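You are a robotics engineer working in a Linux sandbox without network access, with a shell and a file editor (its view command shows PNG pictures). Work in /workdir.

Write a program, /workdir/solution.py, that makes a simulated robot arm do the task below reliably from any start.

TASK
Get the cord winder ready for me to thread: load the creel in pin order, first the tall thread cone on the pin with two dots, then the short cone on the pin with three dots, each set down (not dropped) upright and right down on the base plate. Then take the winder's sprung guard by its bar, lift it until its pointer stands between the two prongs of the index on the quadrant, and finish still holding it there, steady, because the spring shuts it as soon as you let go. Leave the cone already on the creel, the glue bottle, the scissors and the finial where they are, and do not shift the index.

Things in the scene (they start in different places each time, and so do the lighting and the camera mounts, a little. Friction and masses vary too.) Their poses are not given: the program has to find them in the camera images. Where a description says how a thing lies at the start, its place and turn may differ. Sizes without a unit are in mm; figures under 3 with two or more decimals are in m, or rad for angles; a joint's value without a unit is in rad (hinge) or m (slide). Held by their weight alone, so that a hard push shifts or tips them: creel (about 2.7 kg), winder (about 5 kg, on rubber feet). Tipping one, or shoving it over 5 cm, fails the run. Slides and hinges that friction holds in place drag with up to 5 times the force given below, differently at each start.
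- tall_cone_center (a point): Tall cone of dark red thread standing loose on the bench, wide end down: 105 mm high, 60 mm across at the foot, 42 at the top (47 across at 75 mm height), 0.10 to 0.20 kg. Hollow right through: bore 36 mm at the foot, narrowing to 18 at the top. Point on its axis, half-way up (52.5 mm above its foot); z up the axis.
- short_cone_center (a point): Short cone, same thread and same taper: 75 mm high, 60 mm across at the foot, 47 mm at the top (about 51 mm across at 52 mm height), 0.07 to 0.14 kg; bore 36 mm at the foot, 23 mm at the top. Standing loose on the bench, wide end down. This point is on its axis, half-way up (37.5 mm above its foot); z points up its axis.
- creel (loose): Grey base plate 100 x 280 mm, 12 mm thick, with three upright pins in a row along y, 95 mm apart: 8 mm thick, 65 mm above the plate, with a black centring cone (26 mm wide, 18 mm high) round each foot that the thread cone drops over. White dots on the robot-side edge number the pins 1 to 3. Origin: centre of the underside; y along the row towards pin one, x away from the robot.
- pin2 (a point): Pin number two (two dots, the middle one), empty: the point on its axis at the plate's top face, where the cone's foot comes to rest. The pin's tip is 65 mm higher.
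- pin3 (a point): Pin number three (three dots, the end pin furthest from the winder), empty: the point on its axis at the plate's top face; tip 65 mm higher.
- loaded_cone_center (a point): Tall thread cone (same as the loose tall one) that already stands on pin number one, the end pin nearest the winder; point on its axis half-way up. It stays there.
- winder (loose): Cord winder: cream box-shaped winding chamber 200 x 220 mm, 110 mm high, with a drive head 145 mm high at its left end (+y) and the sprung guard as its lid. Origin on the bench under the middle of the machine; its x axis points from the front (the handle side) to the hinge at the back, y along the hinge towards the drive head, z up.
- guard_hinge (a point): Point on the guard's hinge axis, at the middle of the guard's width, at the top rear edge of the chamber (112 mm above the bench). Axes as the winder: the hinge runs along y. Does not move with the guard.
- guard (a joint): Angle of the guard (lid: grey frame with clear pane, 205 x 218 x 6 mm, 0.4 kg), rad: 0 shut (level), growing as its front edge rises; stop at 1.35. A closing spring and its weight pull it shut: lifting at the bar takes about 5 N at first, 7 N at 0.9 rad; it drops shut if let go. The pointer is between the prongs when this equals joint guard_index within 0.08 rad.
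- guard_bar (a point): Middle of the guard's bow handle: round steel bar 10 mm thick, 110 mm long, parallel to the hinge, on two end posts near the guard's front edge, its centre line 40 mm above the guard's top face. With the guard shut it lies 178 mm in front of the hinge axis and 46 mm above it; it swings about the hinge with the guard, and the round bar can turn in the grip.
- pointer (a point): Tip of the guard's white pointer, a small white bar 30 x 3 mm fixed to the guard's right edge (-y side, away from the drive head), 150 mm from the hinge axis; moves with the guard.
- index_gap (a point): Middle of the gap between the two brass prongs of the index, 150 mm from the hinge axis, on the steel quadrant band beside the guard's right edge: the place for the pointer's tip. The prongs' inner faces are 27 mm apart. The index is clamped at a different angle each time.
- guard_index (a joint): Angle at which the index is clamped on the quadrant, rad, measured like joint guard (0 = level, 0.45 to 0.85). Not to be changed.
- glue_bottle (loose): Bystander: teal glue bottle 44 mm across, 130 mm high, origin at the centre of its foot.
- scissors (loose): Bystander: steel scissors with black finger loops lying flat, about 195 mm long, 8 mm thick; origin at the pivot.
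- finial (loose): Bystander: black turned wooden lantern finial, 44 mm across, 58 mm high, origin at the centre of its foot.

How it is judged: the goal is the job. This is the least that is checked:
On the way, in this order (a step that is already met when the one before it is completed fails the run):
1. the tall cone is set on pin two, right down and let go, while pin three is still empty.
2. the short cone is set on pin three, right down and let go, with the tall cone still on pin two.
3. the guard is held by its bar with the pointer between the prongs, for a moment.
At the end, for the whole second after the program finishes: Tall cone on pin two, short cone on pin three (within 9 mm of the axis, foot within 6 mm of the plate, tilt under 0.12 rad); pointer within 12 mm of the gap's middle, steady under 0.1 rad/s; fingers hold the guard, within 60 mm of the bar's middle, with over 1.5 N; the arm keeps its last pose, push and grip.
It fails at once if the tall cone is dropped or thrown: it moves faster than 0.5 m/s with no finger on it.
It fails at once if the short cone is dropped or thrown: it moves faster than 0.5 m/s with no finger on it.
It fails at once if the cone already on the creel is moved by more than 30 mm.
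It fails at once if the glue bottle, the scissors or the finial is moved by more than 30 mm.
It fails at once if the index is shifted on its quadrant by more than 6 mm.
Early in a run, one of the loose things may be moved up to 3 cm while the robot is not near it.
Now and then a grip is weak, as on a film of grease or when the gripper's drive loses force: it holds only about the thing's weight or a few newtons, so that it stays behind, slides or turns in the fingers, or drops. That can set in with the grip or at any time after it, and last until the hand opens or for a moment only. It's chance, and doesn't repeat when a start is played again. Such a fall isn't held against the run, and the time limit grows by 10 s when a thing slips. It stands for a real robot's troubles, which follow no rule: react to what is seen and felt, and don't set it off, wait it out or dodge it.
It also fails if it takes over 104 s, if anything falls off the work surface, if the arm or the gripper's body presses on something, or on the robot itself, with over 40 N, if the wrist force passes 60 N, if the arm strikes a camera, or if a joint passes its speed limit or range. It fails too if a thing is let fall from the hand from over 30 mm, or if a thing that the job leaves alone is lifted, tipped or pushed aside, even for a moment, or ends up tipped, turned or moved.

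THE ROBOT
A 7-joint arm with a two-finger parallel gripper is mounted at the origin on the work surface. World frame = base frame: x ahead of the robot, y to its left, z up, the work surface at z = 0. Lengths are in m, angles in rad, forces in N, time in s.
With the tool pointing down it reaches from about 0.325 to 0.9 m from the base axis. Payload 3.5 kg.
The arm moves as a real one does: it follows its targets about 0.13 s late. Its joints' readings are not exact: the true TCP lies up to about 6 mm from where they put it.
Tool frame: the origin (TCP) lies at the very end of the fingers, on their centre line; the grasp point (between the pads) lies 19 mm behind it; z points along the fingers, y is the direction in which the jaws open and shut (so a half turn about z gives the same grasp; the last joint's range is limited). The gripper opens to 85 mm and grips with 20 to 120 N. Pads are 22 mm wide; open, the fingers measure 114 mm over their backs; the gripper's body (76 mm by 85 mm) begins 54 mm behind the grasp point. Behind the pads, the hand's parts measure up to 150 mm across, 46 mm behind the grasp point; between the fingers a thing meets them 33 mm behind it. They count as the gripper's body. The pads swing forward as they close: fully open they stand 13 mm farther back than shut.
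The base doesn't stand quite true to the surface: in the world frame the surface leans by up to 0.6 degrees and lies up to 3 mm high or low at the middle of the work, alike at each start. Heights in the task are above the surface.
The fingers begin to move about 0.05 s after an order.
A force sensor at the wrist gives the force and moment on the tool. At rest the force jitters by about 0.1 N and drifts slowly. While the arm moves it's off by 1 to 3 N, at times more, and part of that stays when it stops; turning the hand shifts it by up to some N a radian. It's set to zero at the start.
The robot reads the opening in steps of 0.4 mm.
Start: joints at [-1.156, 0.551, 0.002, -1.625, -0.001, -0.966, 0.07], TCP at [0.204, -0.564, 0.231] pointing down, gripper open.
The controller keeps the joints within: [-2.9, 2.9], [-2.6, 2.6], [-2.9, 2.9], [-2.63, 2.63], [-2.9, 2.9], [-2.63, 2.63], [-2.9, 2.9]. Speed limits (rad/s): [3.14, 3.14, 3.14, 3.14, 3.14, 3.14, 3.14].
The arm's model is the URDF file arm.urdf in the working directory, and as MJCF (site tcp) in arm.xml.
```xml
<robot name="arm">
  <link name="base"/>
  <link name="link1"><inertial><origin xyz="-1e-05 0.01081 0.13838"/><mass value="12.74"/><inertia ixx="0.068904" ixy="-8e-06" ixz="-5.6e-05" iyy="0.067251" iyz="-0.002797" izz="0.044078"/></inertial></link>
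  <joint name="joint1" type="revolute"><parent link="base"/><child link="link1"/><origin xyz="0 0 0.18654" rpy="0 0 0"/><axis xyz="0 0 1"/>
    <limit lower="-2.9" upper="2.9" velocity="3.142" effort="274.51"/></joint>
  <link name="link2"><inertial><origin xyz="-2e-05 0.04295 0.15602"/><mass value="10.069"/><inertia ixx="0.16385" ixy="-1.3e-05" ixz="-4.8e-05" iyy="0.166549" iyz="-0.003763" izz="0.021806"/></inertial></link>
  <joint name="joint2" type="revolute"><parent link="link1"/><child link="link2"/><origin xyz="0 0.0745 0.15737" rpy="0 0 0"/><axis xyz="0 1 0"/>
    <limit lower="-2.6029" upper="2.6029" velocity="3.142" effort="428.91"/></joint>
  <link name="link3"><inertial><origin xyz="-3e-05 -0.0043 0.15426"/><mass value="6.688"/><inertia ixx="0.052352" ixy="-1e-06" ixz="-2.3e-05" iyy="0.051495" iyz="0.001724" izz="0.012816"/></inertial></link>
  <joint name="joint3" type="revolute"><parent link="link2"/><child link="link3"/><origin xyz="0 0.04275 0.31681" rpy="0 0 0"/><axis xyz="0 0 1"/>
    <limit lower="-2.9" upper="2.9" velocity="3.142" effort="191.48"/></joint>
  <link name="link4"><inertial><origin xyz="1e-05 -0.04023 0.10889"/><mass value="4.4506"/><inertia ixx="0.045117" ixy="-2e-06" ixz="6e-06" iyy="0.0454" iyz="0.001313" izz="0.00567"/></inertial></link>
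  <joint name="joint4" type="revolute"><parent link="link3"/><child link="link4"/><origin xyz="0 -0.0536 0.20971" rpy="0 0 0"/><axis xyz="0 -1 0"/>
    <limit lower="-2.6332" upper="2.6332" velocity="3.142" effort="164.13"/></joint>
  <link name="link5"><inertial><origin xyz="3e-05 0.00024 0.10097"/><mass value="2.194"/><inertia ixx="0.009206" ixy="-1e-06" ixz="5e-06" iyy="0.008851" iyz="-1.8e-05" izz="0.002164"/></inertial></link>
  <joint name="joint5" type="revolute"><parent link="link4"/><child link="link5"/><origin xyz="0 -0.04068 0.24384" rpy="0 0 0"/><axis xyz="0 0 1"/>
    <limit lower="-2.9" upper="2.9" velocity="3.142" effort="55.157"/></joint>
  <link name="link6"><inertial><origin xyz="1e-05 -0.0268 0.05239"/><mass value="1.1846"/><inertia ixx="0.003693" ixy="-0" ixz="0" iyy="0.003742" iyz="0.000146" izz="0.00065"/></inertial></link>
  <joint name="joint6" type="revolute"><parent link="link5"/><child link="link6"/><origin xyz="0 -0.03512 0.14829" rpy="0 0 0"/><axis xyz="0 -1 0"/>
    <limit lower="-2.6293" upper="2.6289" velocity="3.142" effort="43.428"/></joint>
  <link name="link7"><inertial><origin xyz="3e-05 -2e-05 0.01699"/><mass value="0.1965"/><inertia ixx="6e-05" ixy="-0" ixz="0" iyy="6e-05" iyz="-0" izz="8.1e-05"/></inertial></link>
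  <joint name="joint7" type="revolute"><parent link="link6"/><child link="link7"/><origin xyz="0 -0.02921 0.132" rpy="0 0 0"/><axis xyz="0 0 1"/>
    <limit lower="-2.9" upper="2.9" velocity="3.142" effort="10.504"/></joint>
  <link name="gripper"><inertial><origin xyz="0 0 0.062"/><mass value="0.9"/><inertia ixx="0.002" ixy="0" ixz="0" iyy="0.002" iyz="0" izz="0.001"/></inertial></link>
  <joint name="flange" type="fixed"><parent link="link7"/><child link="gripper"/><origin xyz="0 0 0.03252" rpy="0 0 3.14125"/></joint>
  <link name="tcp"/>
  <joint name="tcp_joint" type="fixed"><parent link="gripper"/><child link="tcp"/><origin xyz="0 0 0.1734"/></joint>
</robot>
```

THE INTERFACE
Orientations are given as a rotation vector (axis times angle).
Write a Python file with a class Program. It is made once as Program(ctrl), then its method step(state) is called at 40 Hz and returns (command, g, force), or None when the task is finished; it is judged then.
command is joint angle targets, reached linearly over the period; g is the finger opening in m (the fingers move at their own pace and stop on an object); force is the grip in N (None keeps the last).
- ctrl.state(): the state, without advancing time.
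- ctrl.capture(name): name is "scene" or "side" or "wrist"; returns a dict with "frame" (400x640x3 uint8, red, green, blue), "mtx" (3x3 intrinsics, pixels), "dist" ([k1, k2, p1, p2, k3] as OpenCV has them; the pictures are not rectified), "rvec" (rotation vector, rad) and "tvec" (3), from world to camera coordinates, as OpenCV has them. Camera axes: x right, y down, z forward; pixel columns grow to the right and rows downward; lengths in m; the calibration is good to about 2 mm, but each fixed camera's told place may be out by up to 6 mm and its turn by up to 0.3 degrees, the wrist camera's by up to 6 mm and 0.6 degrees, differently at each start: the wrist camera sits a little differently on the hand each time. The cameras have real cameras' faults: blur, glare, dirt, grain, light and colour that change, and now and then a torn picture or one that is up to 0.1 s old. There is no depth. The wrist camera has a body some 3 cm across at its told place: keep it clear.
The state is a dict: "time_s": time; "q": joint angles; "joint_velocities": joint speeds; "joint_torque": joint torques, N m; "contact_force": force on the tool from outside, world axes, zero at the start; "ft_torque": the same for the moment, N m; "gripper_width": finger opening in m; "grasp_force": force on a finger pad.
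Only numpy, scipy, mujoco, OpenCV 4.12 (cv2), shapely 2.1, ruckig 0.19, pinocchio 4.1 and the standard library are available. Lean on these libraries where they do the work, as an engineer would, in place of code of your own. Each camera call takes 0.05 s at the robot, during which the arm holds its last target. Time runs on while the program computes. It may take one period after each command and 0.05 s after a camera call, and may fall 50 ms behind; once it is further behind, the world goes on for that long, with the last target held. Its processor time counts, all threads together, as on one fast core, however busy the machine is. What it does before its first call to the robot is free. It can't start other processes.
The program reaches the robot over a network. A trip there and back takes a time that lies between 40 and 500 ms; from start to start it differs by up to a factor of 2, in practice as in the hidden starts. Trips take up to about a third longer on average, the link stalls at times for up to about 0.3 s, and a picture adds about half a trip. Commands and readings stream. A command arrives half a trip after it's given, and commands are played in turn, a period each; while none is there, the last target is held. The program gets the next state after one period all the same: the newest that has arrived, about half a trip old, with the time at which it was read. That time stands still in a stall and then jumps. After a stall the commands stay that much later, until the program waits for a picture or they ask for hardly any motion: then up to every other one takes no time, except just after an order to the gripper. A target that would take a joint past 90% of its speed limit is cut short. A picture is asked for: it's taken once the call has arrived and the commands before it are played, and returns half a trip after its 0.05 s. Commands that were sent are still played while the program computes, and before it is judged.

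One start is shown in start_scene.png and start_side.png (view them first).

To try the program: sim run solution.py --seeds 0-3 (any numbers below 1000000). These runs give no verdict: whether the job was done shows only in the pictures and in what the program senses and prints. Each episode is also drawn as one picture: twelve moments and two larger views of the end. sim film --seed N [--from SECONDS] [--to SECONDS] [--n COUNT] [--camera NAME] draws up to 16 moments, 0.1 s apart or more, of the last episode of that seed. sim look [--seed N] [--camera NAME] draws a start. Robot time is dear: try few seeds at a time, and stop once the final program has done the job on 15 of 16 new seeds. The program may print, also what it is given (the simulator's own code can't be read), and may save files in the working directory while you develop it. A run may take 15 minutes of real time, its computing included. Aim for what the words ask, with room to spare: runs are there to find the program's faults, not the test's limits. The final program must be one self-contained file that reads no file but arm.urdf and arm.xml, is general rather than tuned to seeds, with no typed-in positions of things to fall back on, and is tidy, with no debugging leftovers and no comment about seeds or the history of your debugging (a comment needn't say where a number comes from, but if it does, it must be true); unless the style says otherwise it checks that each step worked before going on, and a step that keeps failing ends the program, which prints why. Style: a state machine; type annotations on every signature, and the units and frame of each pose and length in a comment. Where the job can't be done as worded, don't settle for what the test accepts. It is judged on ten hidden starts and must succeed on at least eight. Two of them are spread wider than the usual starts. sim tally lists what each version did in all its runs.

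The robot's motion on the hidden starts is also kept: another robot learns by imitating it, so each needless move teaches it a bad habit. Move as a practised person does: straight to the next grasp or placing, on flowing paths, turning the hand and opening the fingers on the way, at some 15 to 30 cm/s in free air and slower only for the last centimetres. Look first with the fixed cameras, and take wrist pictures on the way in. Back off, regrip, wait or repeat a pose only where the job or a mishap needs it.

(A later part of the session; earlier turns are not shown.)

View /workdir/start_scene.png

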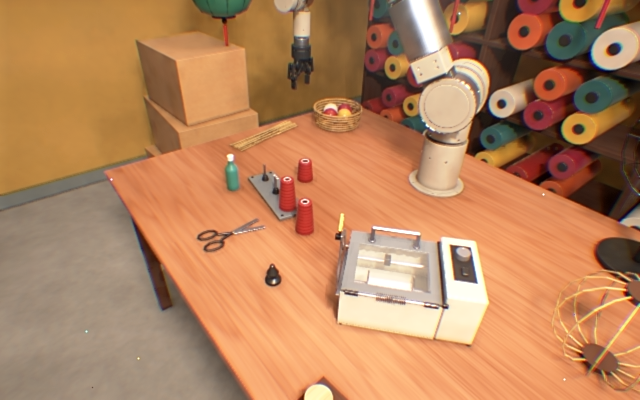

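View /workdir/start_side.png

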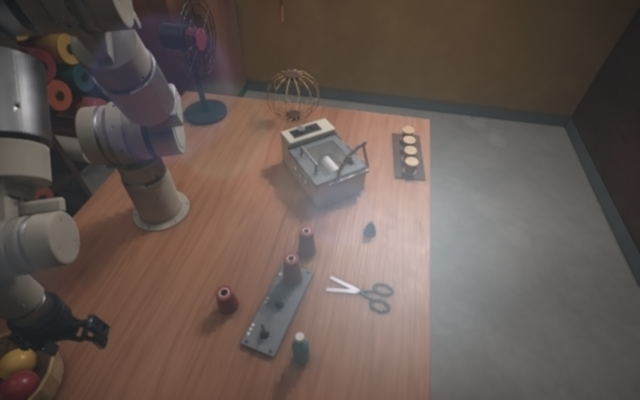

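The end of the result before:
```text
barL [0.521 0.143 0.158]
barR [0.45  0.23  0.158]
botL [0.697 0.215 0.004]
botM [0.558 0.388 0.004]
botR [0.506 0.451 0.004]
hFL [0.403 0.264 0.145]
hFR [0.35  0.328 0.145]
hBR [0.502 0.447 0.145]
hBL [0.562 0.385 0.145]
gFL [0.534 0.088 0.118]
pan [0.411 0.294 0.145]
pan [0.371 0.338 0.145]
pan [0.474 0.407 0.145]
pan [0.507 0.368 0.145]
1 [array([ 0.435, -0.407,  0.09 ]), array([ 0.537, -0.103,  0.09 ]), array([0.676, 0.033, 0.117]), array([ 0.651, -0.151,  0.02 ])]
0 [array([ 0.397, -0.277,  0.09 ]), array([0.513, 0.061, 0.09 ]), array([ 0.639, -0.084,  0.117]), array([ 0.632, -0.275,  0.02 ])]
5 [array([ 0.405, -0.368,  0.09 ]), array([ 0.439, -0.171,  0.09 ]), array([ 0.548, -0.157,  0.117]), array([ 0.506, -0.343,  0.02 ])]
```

```bash
cd /workdir; cat > dev/survey.py <<'E'
import pickle, time, numpy as np, mujoco
from scipy.spatial.transform import Rotation as Rot
m=mujoco.MjModel.from_xml_path('arm.xml');d=mujoco.MjData(m)
def fk(q):
    d.qpos[:]=q;mujoco.mj_kinematics(m,d);return d.site_xpos[0].copy(),d.site_xmat[0].reshape(3,3).copy()
def ik(q,p,R):
    q=q.copy();J=np.zeros((6,7))
    for _ in range(4):
        p0,R0=fk(q);mujoco.mj_comPos(m,d);mujoco.mj_jacSite(m,d,J[:3],J[3:],0)
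        e=np.r_[p-p0,Rot.from_matrix(R@R0.T).as_rotvec()];a=[0,1,3,4,5,6]
        q[a]+=np.linalg.solve(J[:,a],e)
    return q
def down(yaw,tilt=0): return (Rot.from_euler('z',yaw)*Rot.from_euler('x',np.pi)*Rot.from_euler('y',tilt)).as_matrix()
class Program:
    def __init__(s,ctrl): s.c=ctrl;s.g=s.run();s.log=[];s.pics=[]
    def step(s,st):
        s.st=st;r=next(s.g,None)
        if r is None: pickle.dump((s.log,s.pics),open('/workdir/data/survey.pkl','wb'))
        else: s.log.append((st,r))
        return r
    def run(s):
        q=np.array(s.st['q']);w=.085
        wy=.68;X=np.array([np.cos(wy),np.sin(wy),0]);Y=np.array([-X[1],X[0],0]);B=np.array([.486,.186,0]);Z=np.array([0,0,1.])
        H=-np.pi/2
        for p,yaw,t,w in [((.435,-.407,.17),H,0,.085),((.435,-.38,.14),H,0,.085),((.66,-.06,.19),H,0,.047),((.66,.0,.17),H,0,.01),((.53,-.05,.25),H,0,.085),(B-.08*Y+.33*Z,wy+H,0,.085),(B+.26*Z,wy+H,0,.085),(B+.20*Z,wy+H,0,.085),(B+.08*X+.03*Y+.28*Z,wy+H,0,.085),(B+.05*X+.03*Y+.25*Z,wy+H,0.5,.085),(B+.08*X+.16*Y+.28*Z,wy+H,0,.085),(B+.08*X+.33*Z,wy+H,0,.085),(B+.08*X-.2*Y+.33*Z,wy+H,0,.085),(B+.06*X-.2*Y+.2*Z,wy+H,-.5,.085)]:
            p0,R0=fk(q);p=np.array(p);rv=Rot.from_matrix(down(yaw,t)@R0.T).as_rotvec()
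            n=int(40*max(1,np.linalg.norm(p-p0)/.15))
            for i in range(1,n+1):
                u=i/n;u=u**3*(10-15*u+6*u*u)
                q=ik(q,p0+u*(p-p0),Rot.from_rotvec(u*rv).as_matrix()@R0);yield q,w,20
            for i in range(12): yield q,w,20
            s.pics.append((s.c.capture('wrist'),s.c.state(),q))
            yield q,w,20
        s.pics.append((s.c.capture('scene'),s.c.state(),q));s.pics.append((s.c.capture('side'),s.c.state(),q))
E
time sim run dev/survey.py --seeds 1-1; ls pics
cat > dev/sv.py <<'E'
import pickle,numpy as np,cv2,sys
sys.path.insert(0,'dev');from survey import fk
np.set_printoptions(precision=4,suppress=True,linewidth=160)
log,P=pickle.load(open('data/survey.pkl','rb'))
g=lambda f:(255*(f/255.)**.5).astype(np.uint8)
ims=[g(p[0]['frame']) for p in P[:15]]
cv2.imwrite('pics/sv.png',np.vstack([np.hstack(ims[i:i+3]) for i in range(0,15,3)])[...,::-1])
for c,st,q in P[:14]:
    p,R=fk(st['q']);Rc=cv2.Rodrigues(np.array(c['rvec']))[0];pc=-Rc.T@c['tvec']
    print(round(st['time_s'],2),(p-fk(q)[0])*1e3,R.T@(pc-p),st['contact_force'],st['gripper_width'],q)
E
python dev/sv.py
```

View /workdir/pics/sv.png

```text
seed 1: ran (27.99 s)
  peaks (forces smoothed over 0.04 s; joint_speed as a share of its limit): {'wrist_N': 1.4, 'joint_speed': 0.41}
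seed 1 drawn, picture: /workdir/pics/film_13_1.png
1 run
film_13_1.png
look_1.png
look_2.png
look_3.png
m_scene.png
m_side.png
m_wrist.png
z1.png
z2.png
2.39 [-0.0793 -0.0812  0.068 ] [ 0.0833 -0.0014 -0.1428] [-0.1562  0.1682 -0.1418] 0.084835 [-0.6847  0.6176  0.0031 -1.6955 -0.0024 -0.8285  0.8906]
4.03 [ 0.0292 -0.1782  0.1114] [ 0.0832 -0.0016 -0.1427] [-0.1166  0.299  -0.3194] 0.084835 [-0.6484  0.6338  0.0031 -1.7697 -0.0027 -0.7381  0.9272]
7.29 [-0.0766 -0.2341  0.0368] [ 0.0834 -0.0015 -0.1427] [ 0.0007 -0.1828 -0.049 ] 0.04693 [-0.03    0.6941  0.0031 -1.474  -0.0024 -0.9736  1.5448]
8.92 [ 0.0393 -0.2773  0.0814] [ 0.0833 -0.0016 -0.1427] [-0.5059  0.0693  0.0698] 0.010107999999999999 [ 0.0609  0.7119  0.0031 -1.4997 -0.0025 -0.93    1.6359]
10.58 [ 0.1497 -0.069  -0.3402] [ 0.0833 -0.0017 -0.1428] [0.1969 0.2853 0.1411] 0.084835 [-0.0185  0.4246  0.0031 -1.7909 -0.0016 -0.9261  1.5564]
12.51 [-0.0899 -0.0005 -0.1268] [ 0.0833 -0.0014 -0.1426] [0.3965 0.5705 0.4362] 0.084835 [ 0.2999  0.3754  0.0031 -1.6317 -0.0013 -1.1344  1.1944]
14.13 [ 0.3106 -0.3113  0.1998] [ 0.0833 -0.0017 -0.1428] [ 0.6189  0.6875 -0.3388] 0.084835 [ 0.4428  0.3942  0.0031 -1.8098 -0.0015 -0.9376  1.3377]
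15.82 [0.1168 0.1219 0.2792] [ 0.0832 -0.0016 -0.1428] [ 0.5144  0.4046 -0.2106] 0.084835 [ 0.4428  0.4708  0.0031 -1.8775 -0.002  -0.7933  1.3381]
17.44 [-0.1838 -0.2458 -0.1547] [ 0.0831 -0.0014 -0.1425] [ 0.5528  0.6272 -0.0893] 0.084835 [ 0.5241  0.4853  0.0031 -1.596  -0.0017 -1.0603  1.4188]
19.07 [0.2581 0.1926 0.3469] [ 0.0832 -0.0018 -0.1429] [0.265  0.4439 0.3268] 0.084835 [ 0.7869  0.4934  0.0031 -1.8993 -0.6448 -0.9191  2.1239]
20.69 [-0.1321 -0.3473 -0.0867] [ 0.0832 -0.0014 -0.1426] [ 0.7137 -0.0189  0.1859] 0.084835 [ 0.7482  0.4609  0.0031 -1.6376 -0.0016 -1.0431  1.6429]
22.42 [-0.4224  0.6733  0.0361] [ 0.0832 -0.0015 -0.1426] [0.5915 0.577  0.0541] 0.084835 [ 0.4743  0.4567  0.0031 -1.5023 -0.0015 -1.1826  1.3688]
24.37 [-0.2206  0.768   0.3249] [ 0.0831 -0.0015 -0.1425] [ 0.3803  0.6201 -0.2046] 0.084835 [ 0.1786  0.6069  0.0031 -1.2438 -0.0018 -1.2909  1.0728]
25.98 [0.3456 0.4872 1.1781] [ 0.0836 -0.0012 -0.1431] [ 1.066   0.667  -0.8866] 0.084835 [-0.0288  0.8941  0.0031 -1.0838  0.3716 -1.5089  0.7761]

real	1m58.520s
user	0m0.047s
sys	0m0.024s
```

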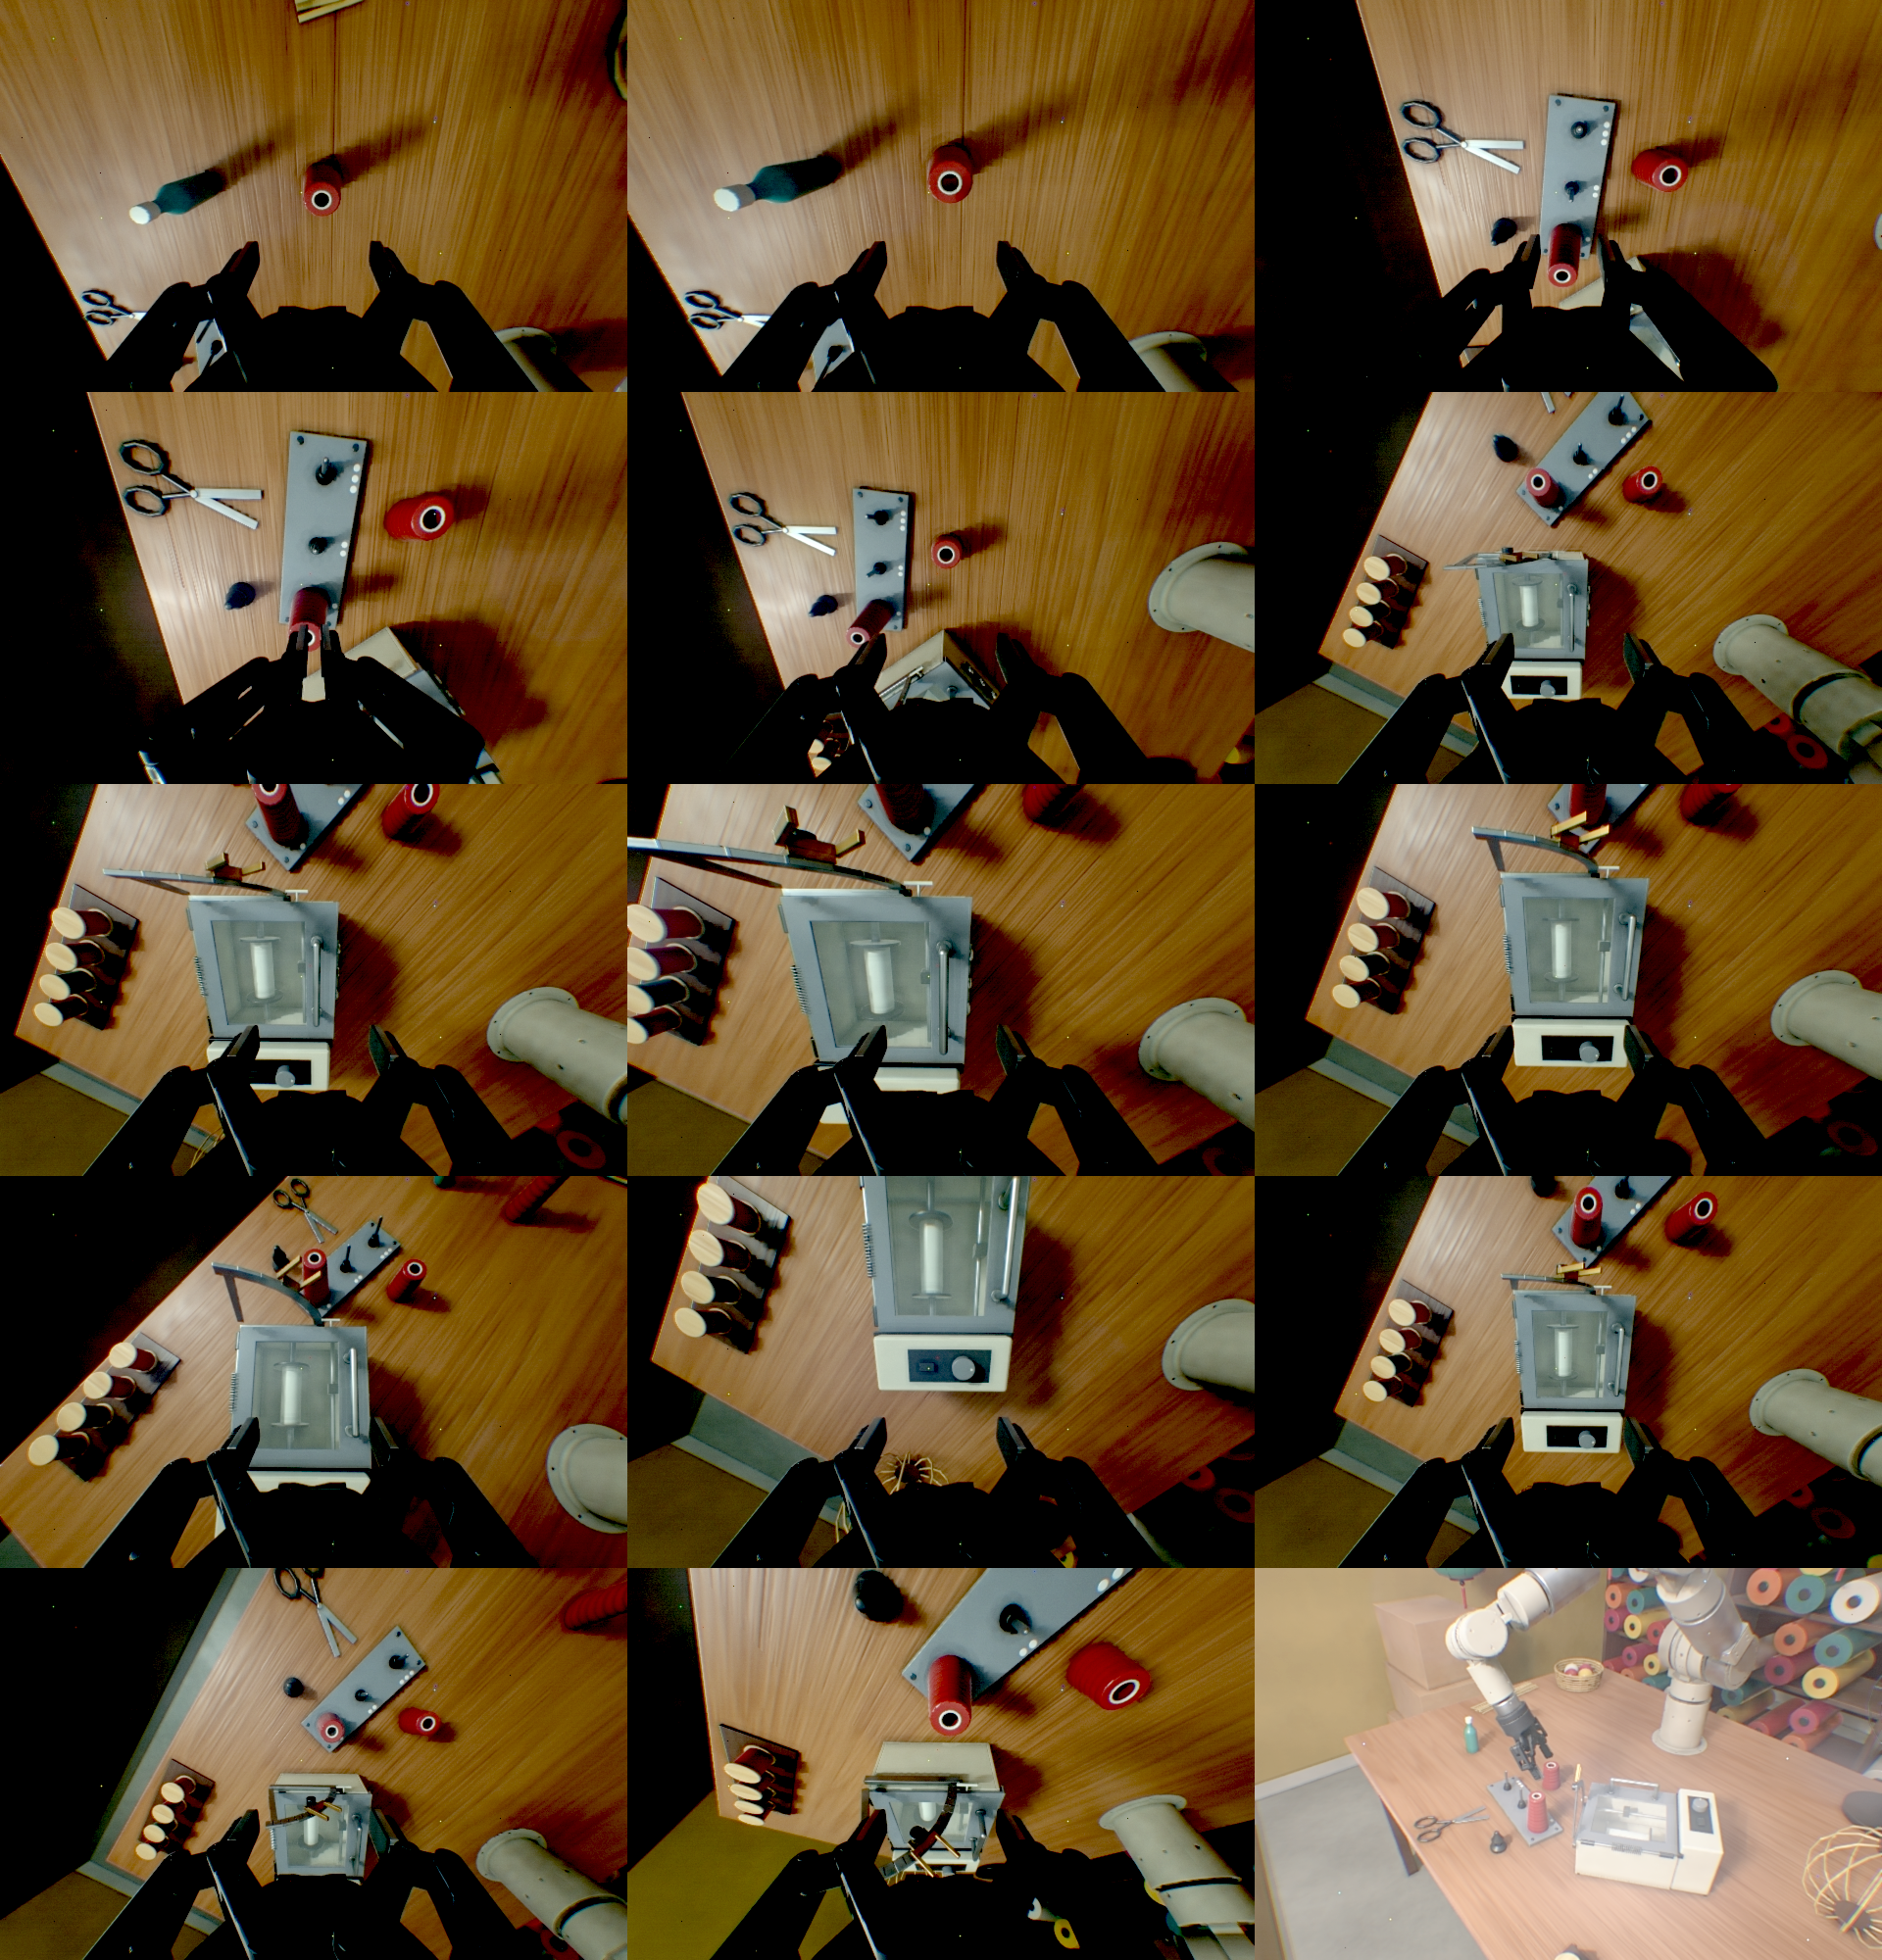

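```bash
cd /workdir; cat > dev/z3.py <<'E'
import pickle,numpy as np,cv2
log,P=pickle.load(open('data/survey.pkl','rb'))
g=lambda f:(255*(f/255.)**.5).astype(np.uint8)
def z(i,x,y,w=200,h=130,s=5):
    im=cv2.resize(g(P[i][0]['frame'][y:y+h,x:x+w]),None,fx=s,fy=s,interpolation=cv2.INTER_CUBIC)
    for u in range(0,w,20): cv2.putText(im,str(x+u),(u*s+2,12),0,.4,(0,255,255));cv2.line(im,(u*s+2,0),(u*s+2,20),(0,255,255))
    for v in range(20,h,20): cv2.putText(im,str(y+v),(2,v*s),0,.4,(0,255,255));cv2.line(im,(0,v*s+2),(20,v*s+2),(0,255,255))
    return im
cv2.imwrite('pics/z1.png',np.vstack([np.hstack([z(7,140,0,190),z(8,210,10,190)]),np.hstack([z(9,190,50,190),z(13,220,200,190)]),np.hstack([z(6,170,40,190),z(1,220,140,190)])])[...,::-1])
E
python dev/z3.py
```

View /workdir/pics/z1.png

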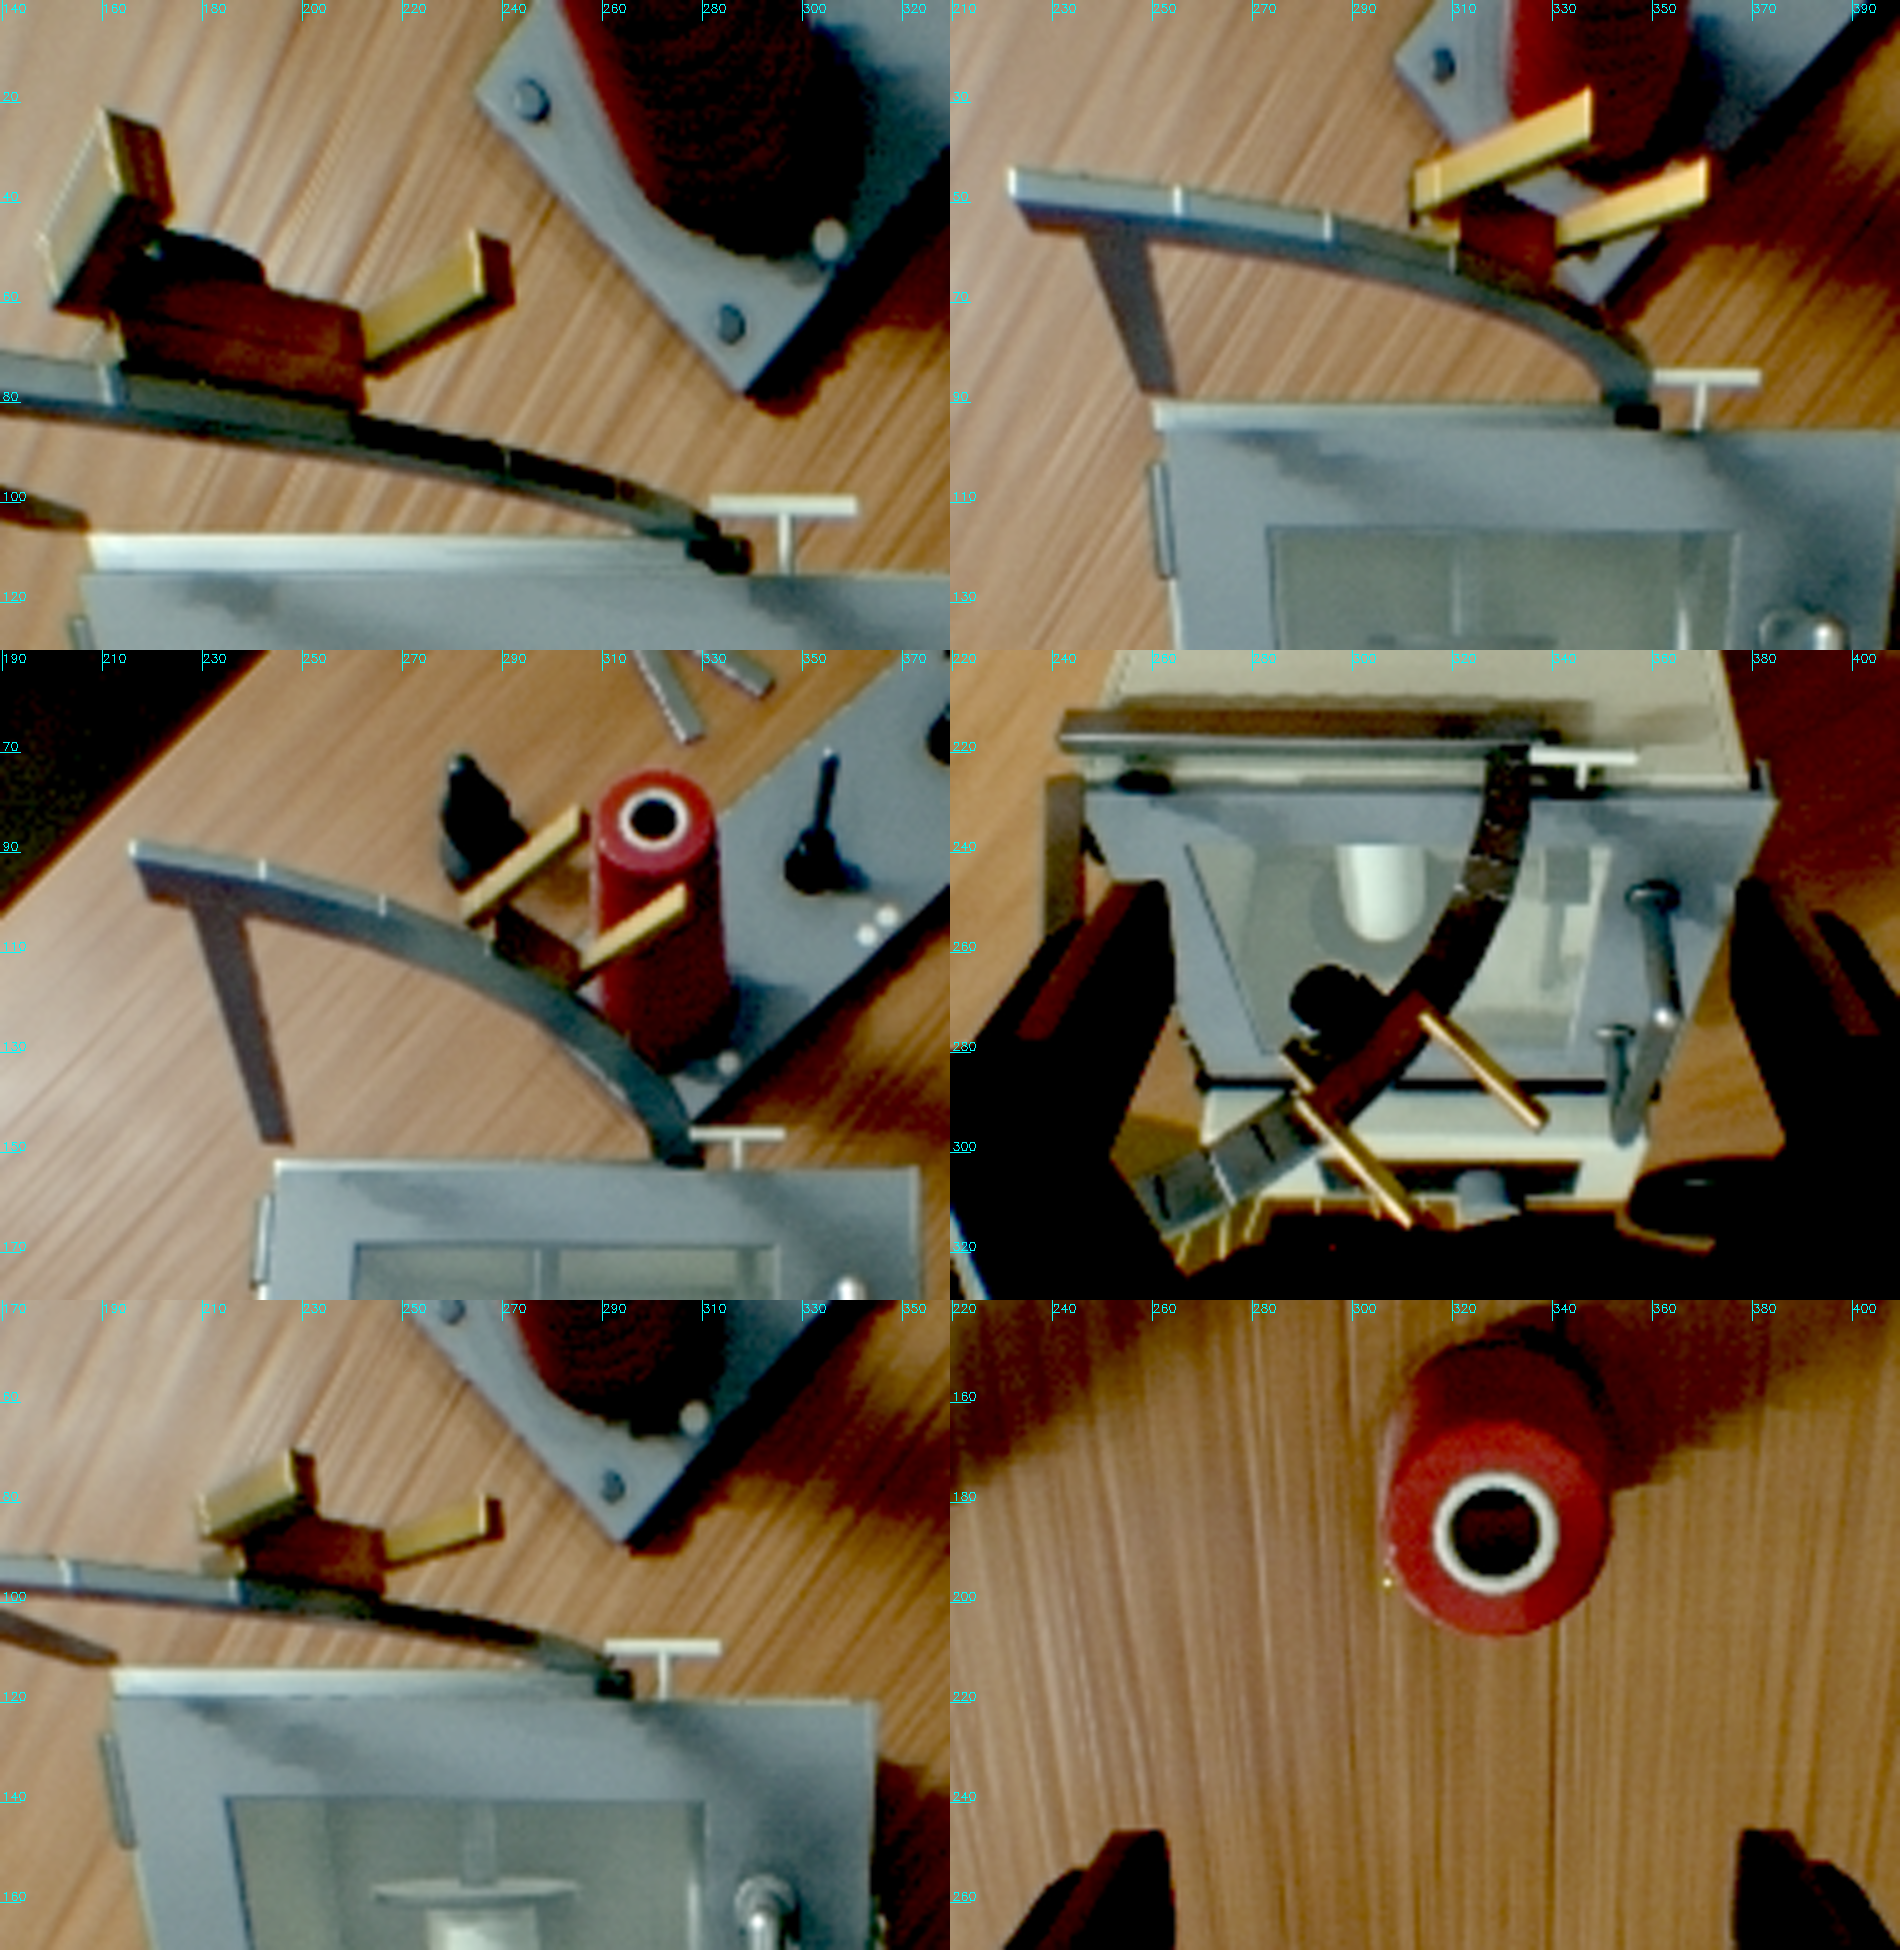

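```bash
cd /workdir; cat > dev/tri2.py <<'E'
import pickle,numpy as np,cv2
from scipy.optimize import least_squares
from scipy.spatial.transform import Rotation as Rot
np.set_printoptions(precision=1,suppress=True)
log,P=pickle.load(open('data/survey.pkl','rb'))
O={7:(0,0,140,0),8:(950,0,210,10),9:(0,650,190,50),13:(950,650,220,200),6:(0,1300,170,40)}
T=dict(uA={7:(106,110),8:(1588,88),9:(578,808),6:(292,1450),13:(1410,1226)},uB={7:(120,198),8:(1590,132),9:(580,835),6:(296,1500)},
uC={7:(42,235),8:(1412,168),9:(462,897),6:(198,1497),13:(1296,1098)},uD={7:(52,305),8:(1414,210),9:(467,922),6:(202,1540)},
uAlow={7:(158,128),6:(312,1457),9:(586,812),13:(1420,1216)},
lA={7:(474,230),8:(1704,158),9:(682,884),6:(484,1495),13:(1536,1128)},lB={7:(482,292),8:(1707,196),9:(684,908),6:(487,1535)},lD={7:(366,370),8:(1560,245),9:(584,968),6:(388,1563)},
p0={7:(711,505),8:(1654,377),9:(692,1134),6:(606,1647),13:(1532,752)},p1={7:(857,505),8:(1760,377),9:(785,1134),6:(720,1647),13:(1637,758)},
gFR={9:(918,1167),6:(877,1703),13:(1778,800)},wB={8:(1268,527),9:(354,1243),6:(226,1797),13:(1185,845)},wF={8:(1738,531),9:(778,1245),6:(704,1801),13:(1612,845)},
band={8:(1010,170),9:(131,842),13:(1172,1237)},bandi={8:(1012,200),9:(132,862)},barR={8:(1828,635),9:(848,1290),6:(770,1915),13:(1665,1018)},
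gBR={7:(82,575),8:(1165,428),9:(280,1166),6:(118,1697),13:(1085,792)})
def proj(i,X,e):
    c=P[i][0];R=Rot.from_rotvec(c['rvec']).as_matrix();Y=Rot.from_rotvec(e[:3]).apply(R@X+c['tvec'])+e[3:];K=np.array(c['mtx']);return (K@Y)[:2]/Y[2]
def res(v):
    r=[v[:3]/.006*.5,v[3:6]/.003*.5]
    for k,(n,ob) in enumerate(T.items()):
        for i,(X,Y) in ob.items():
            a,b,x0,y0=O[i];r.append(proj(i,v[6+3*k:9+3*k],v[:6])-[x0+(X-a+.5)/5-.5,y0+(Y-b+.5)/5-.5])
    return np.concatenate(r)
s=least_squares(res,np.r_[np.zeros(6),np.tile([.58,.1,.13],len(T))],loss='soft_l1');print(s.x[:6]*1e3,np.std(s.fun))
X=dict(zip(T,s.x[6:].reshape(-1,3)));d=X['gBR']-X['gFR'];yaw=np.arctan2(d[1],d[0]);R=Rot.from_euler('z',yaw).as_matrix();print(yaw,X['p0']*1e3)
H=X['p0']+R@[.15,0,0]
for n,x in X.items():
    l=R.T@(x-H)*1e3;print(n,l,round(x[2]*1e3,1),round(np.hypot(l[0],l[2]),1),round(np.arctan2(l[2],-l[0]),3))
E
python dev/tri2.py
cat > dev/z4.py <<'E'
exec(open('dev/z3.py').read().split('cv2.imwrite')[0])
cv2.imwrite('pics/z1.png',np.hstack([z(8,230,70,190,240),z(3,240,30,190,240)])[...,::-1])
E
python dev/z4.py
```

View /workdir/pics/z1.png

```text
[ 2.3  6.8 -6.   0.3 -0.8  2.3] 3.146940809183591
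0.6662304401532686 [595.9 123.2 116.6]
uA [-124.2  -11.6  124.1] 240.7 175.6 0.785
uB [-125.2   -4.6  126.2] 242.8 177.8 0.79
uC [-96.2 -11.3  98.3] 214.9 137.5 0.796
uD [-96.1  -5.   98.2] 214.8 137.4 0.797
uAlow [-126.5  -11.2  121.8] 238.4 175.6 0.766
lA [-146.5  -10.1  104.4] 221.0 179.9 0.619
lB [-146.7   -5.   103.4] 220.0 179.5 0.614
lD [-122.2   -3.9   81.8] 198.4 147.1 0.59
p0 [-150.    0.    0.] 116.6 150.0 0.0
p1 [-180.1    0.2    1.3] 117.9 180.1 0.007
gFR [-221.8   14.     6.2] 122.8 221.9 0.028
wB [-43.9  39.1   6. ] 122.6 44.3 0.136
wF [-176.2   39.2    5.8] 122.4 176.3 0.033
band [-35.9  -1.6 124.4] 241.0 129.5 1.29
bandi [-36.6   3.6 127.5] 244.1 132.7 1.291
barR [-191.9   66.2   48.6] 165.2 197.9 0.248
gBR [-18.2  14.    4.4] 121.0 18.8 0.239
```

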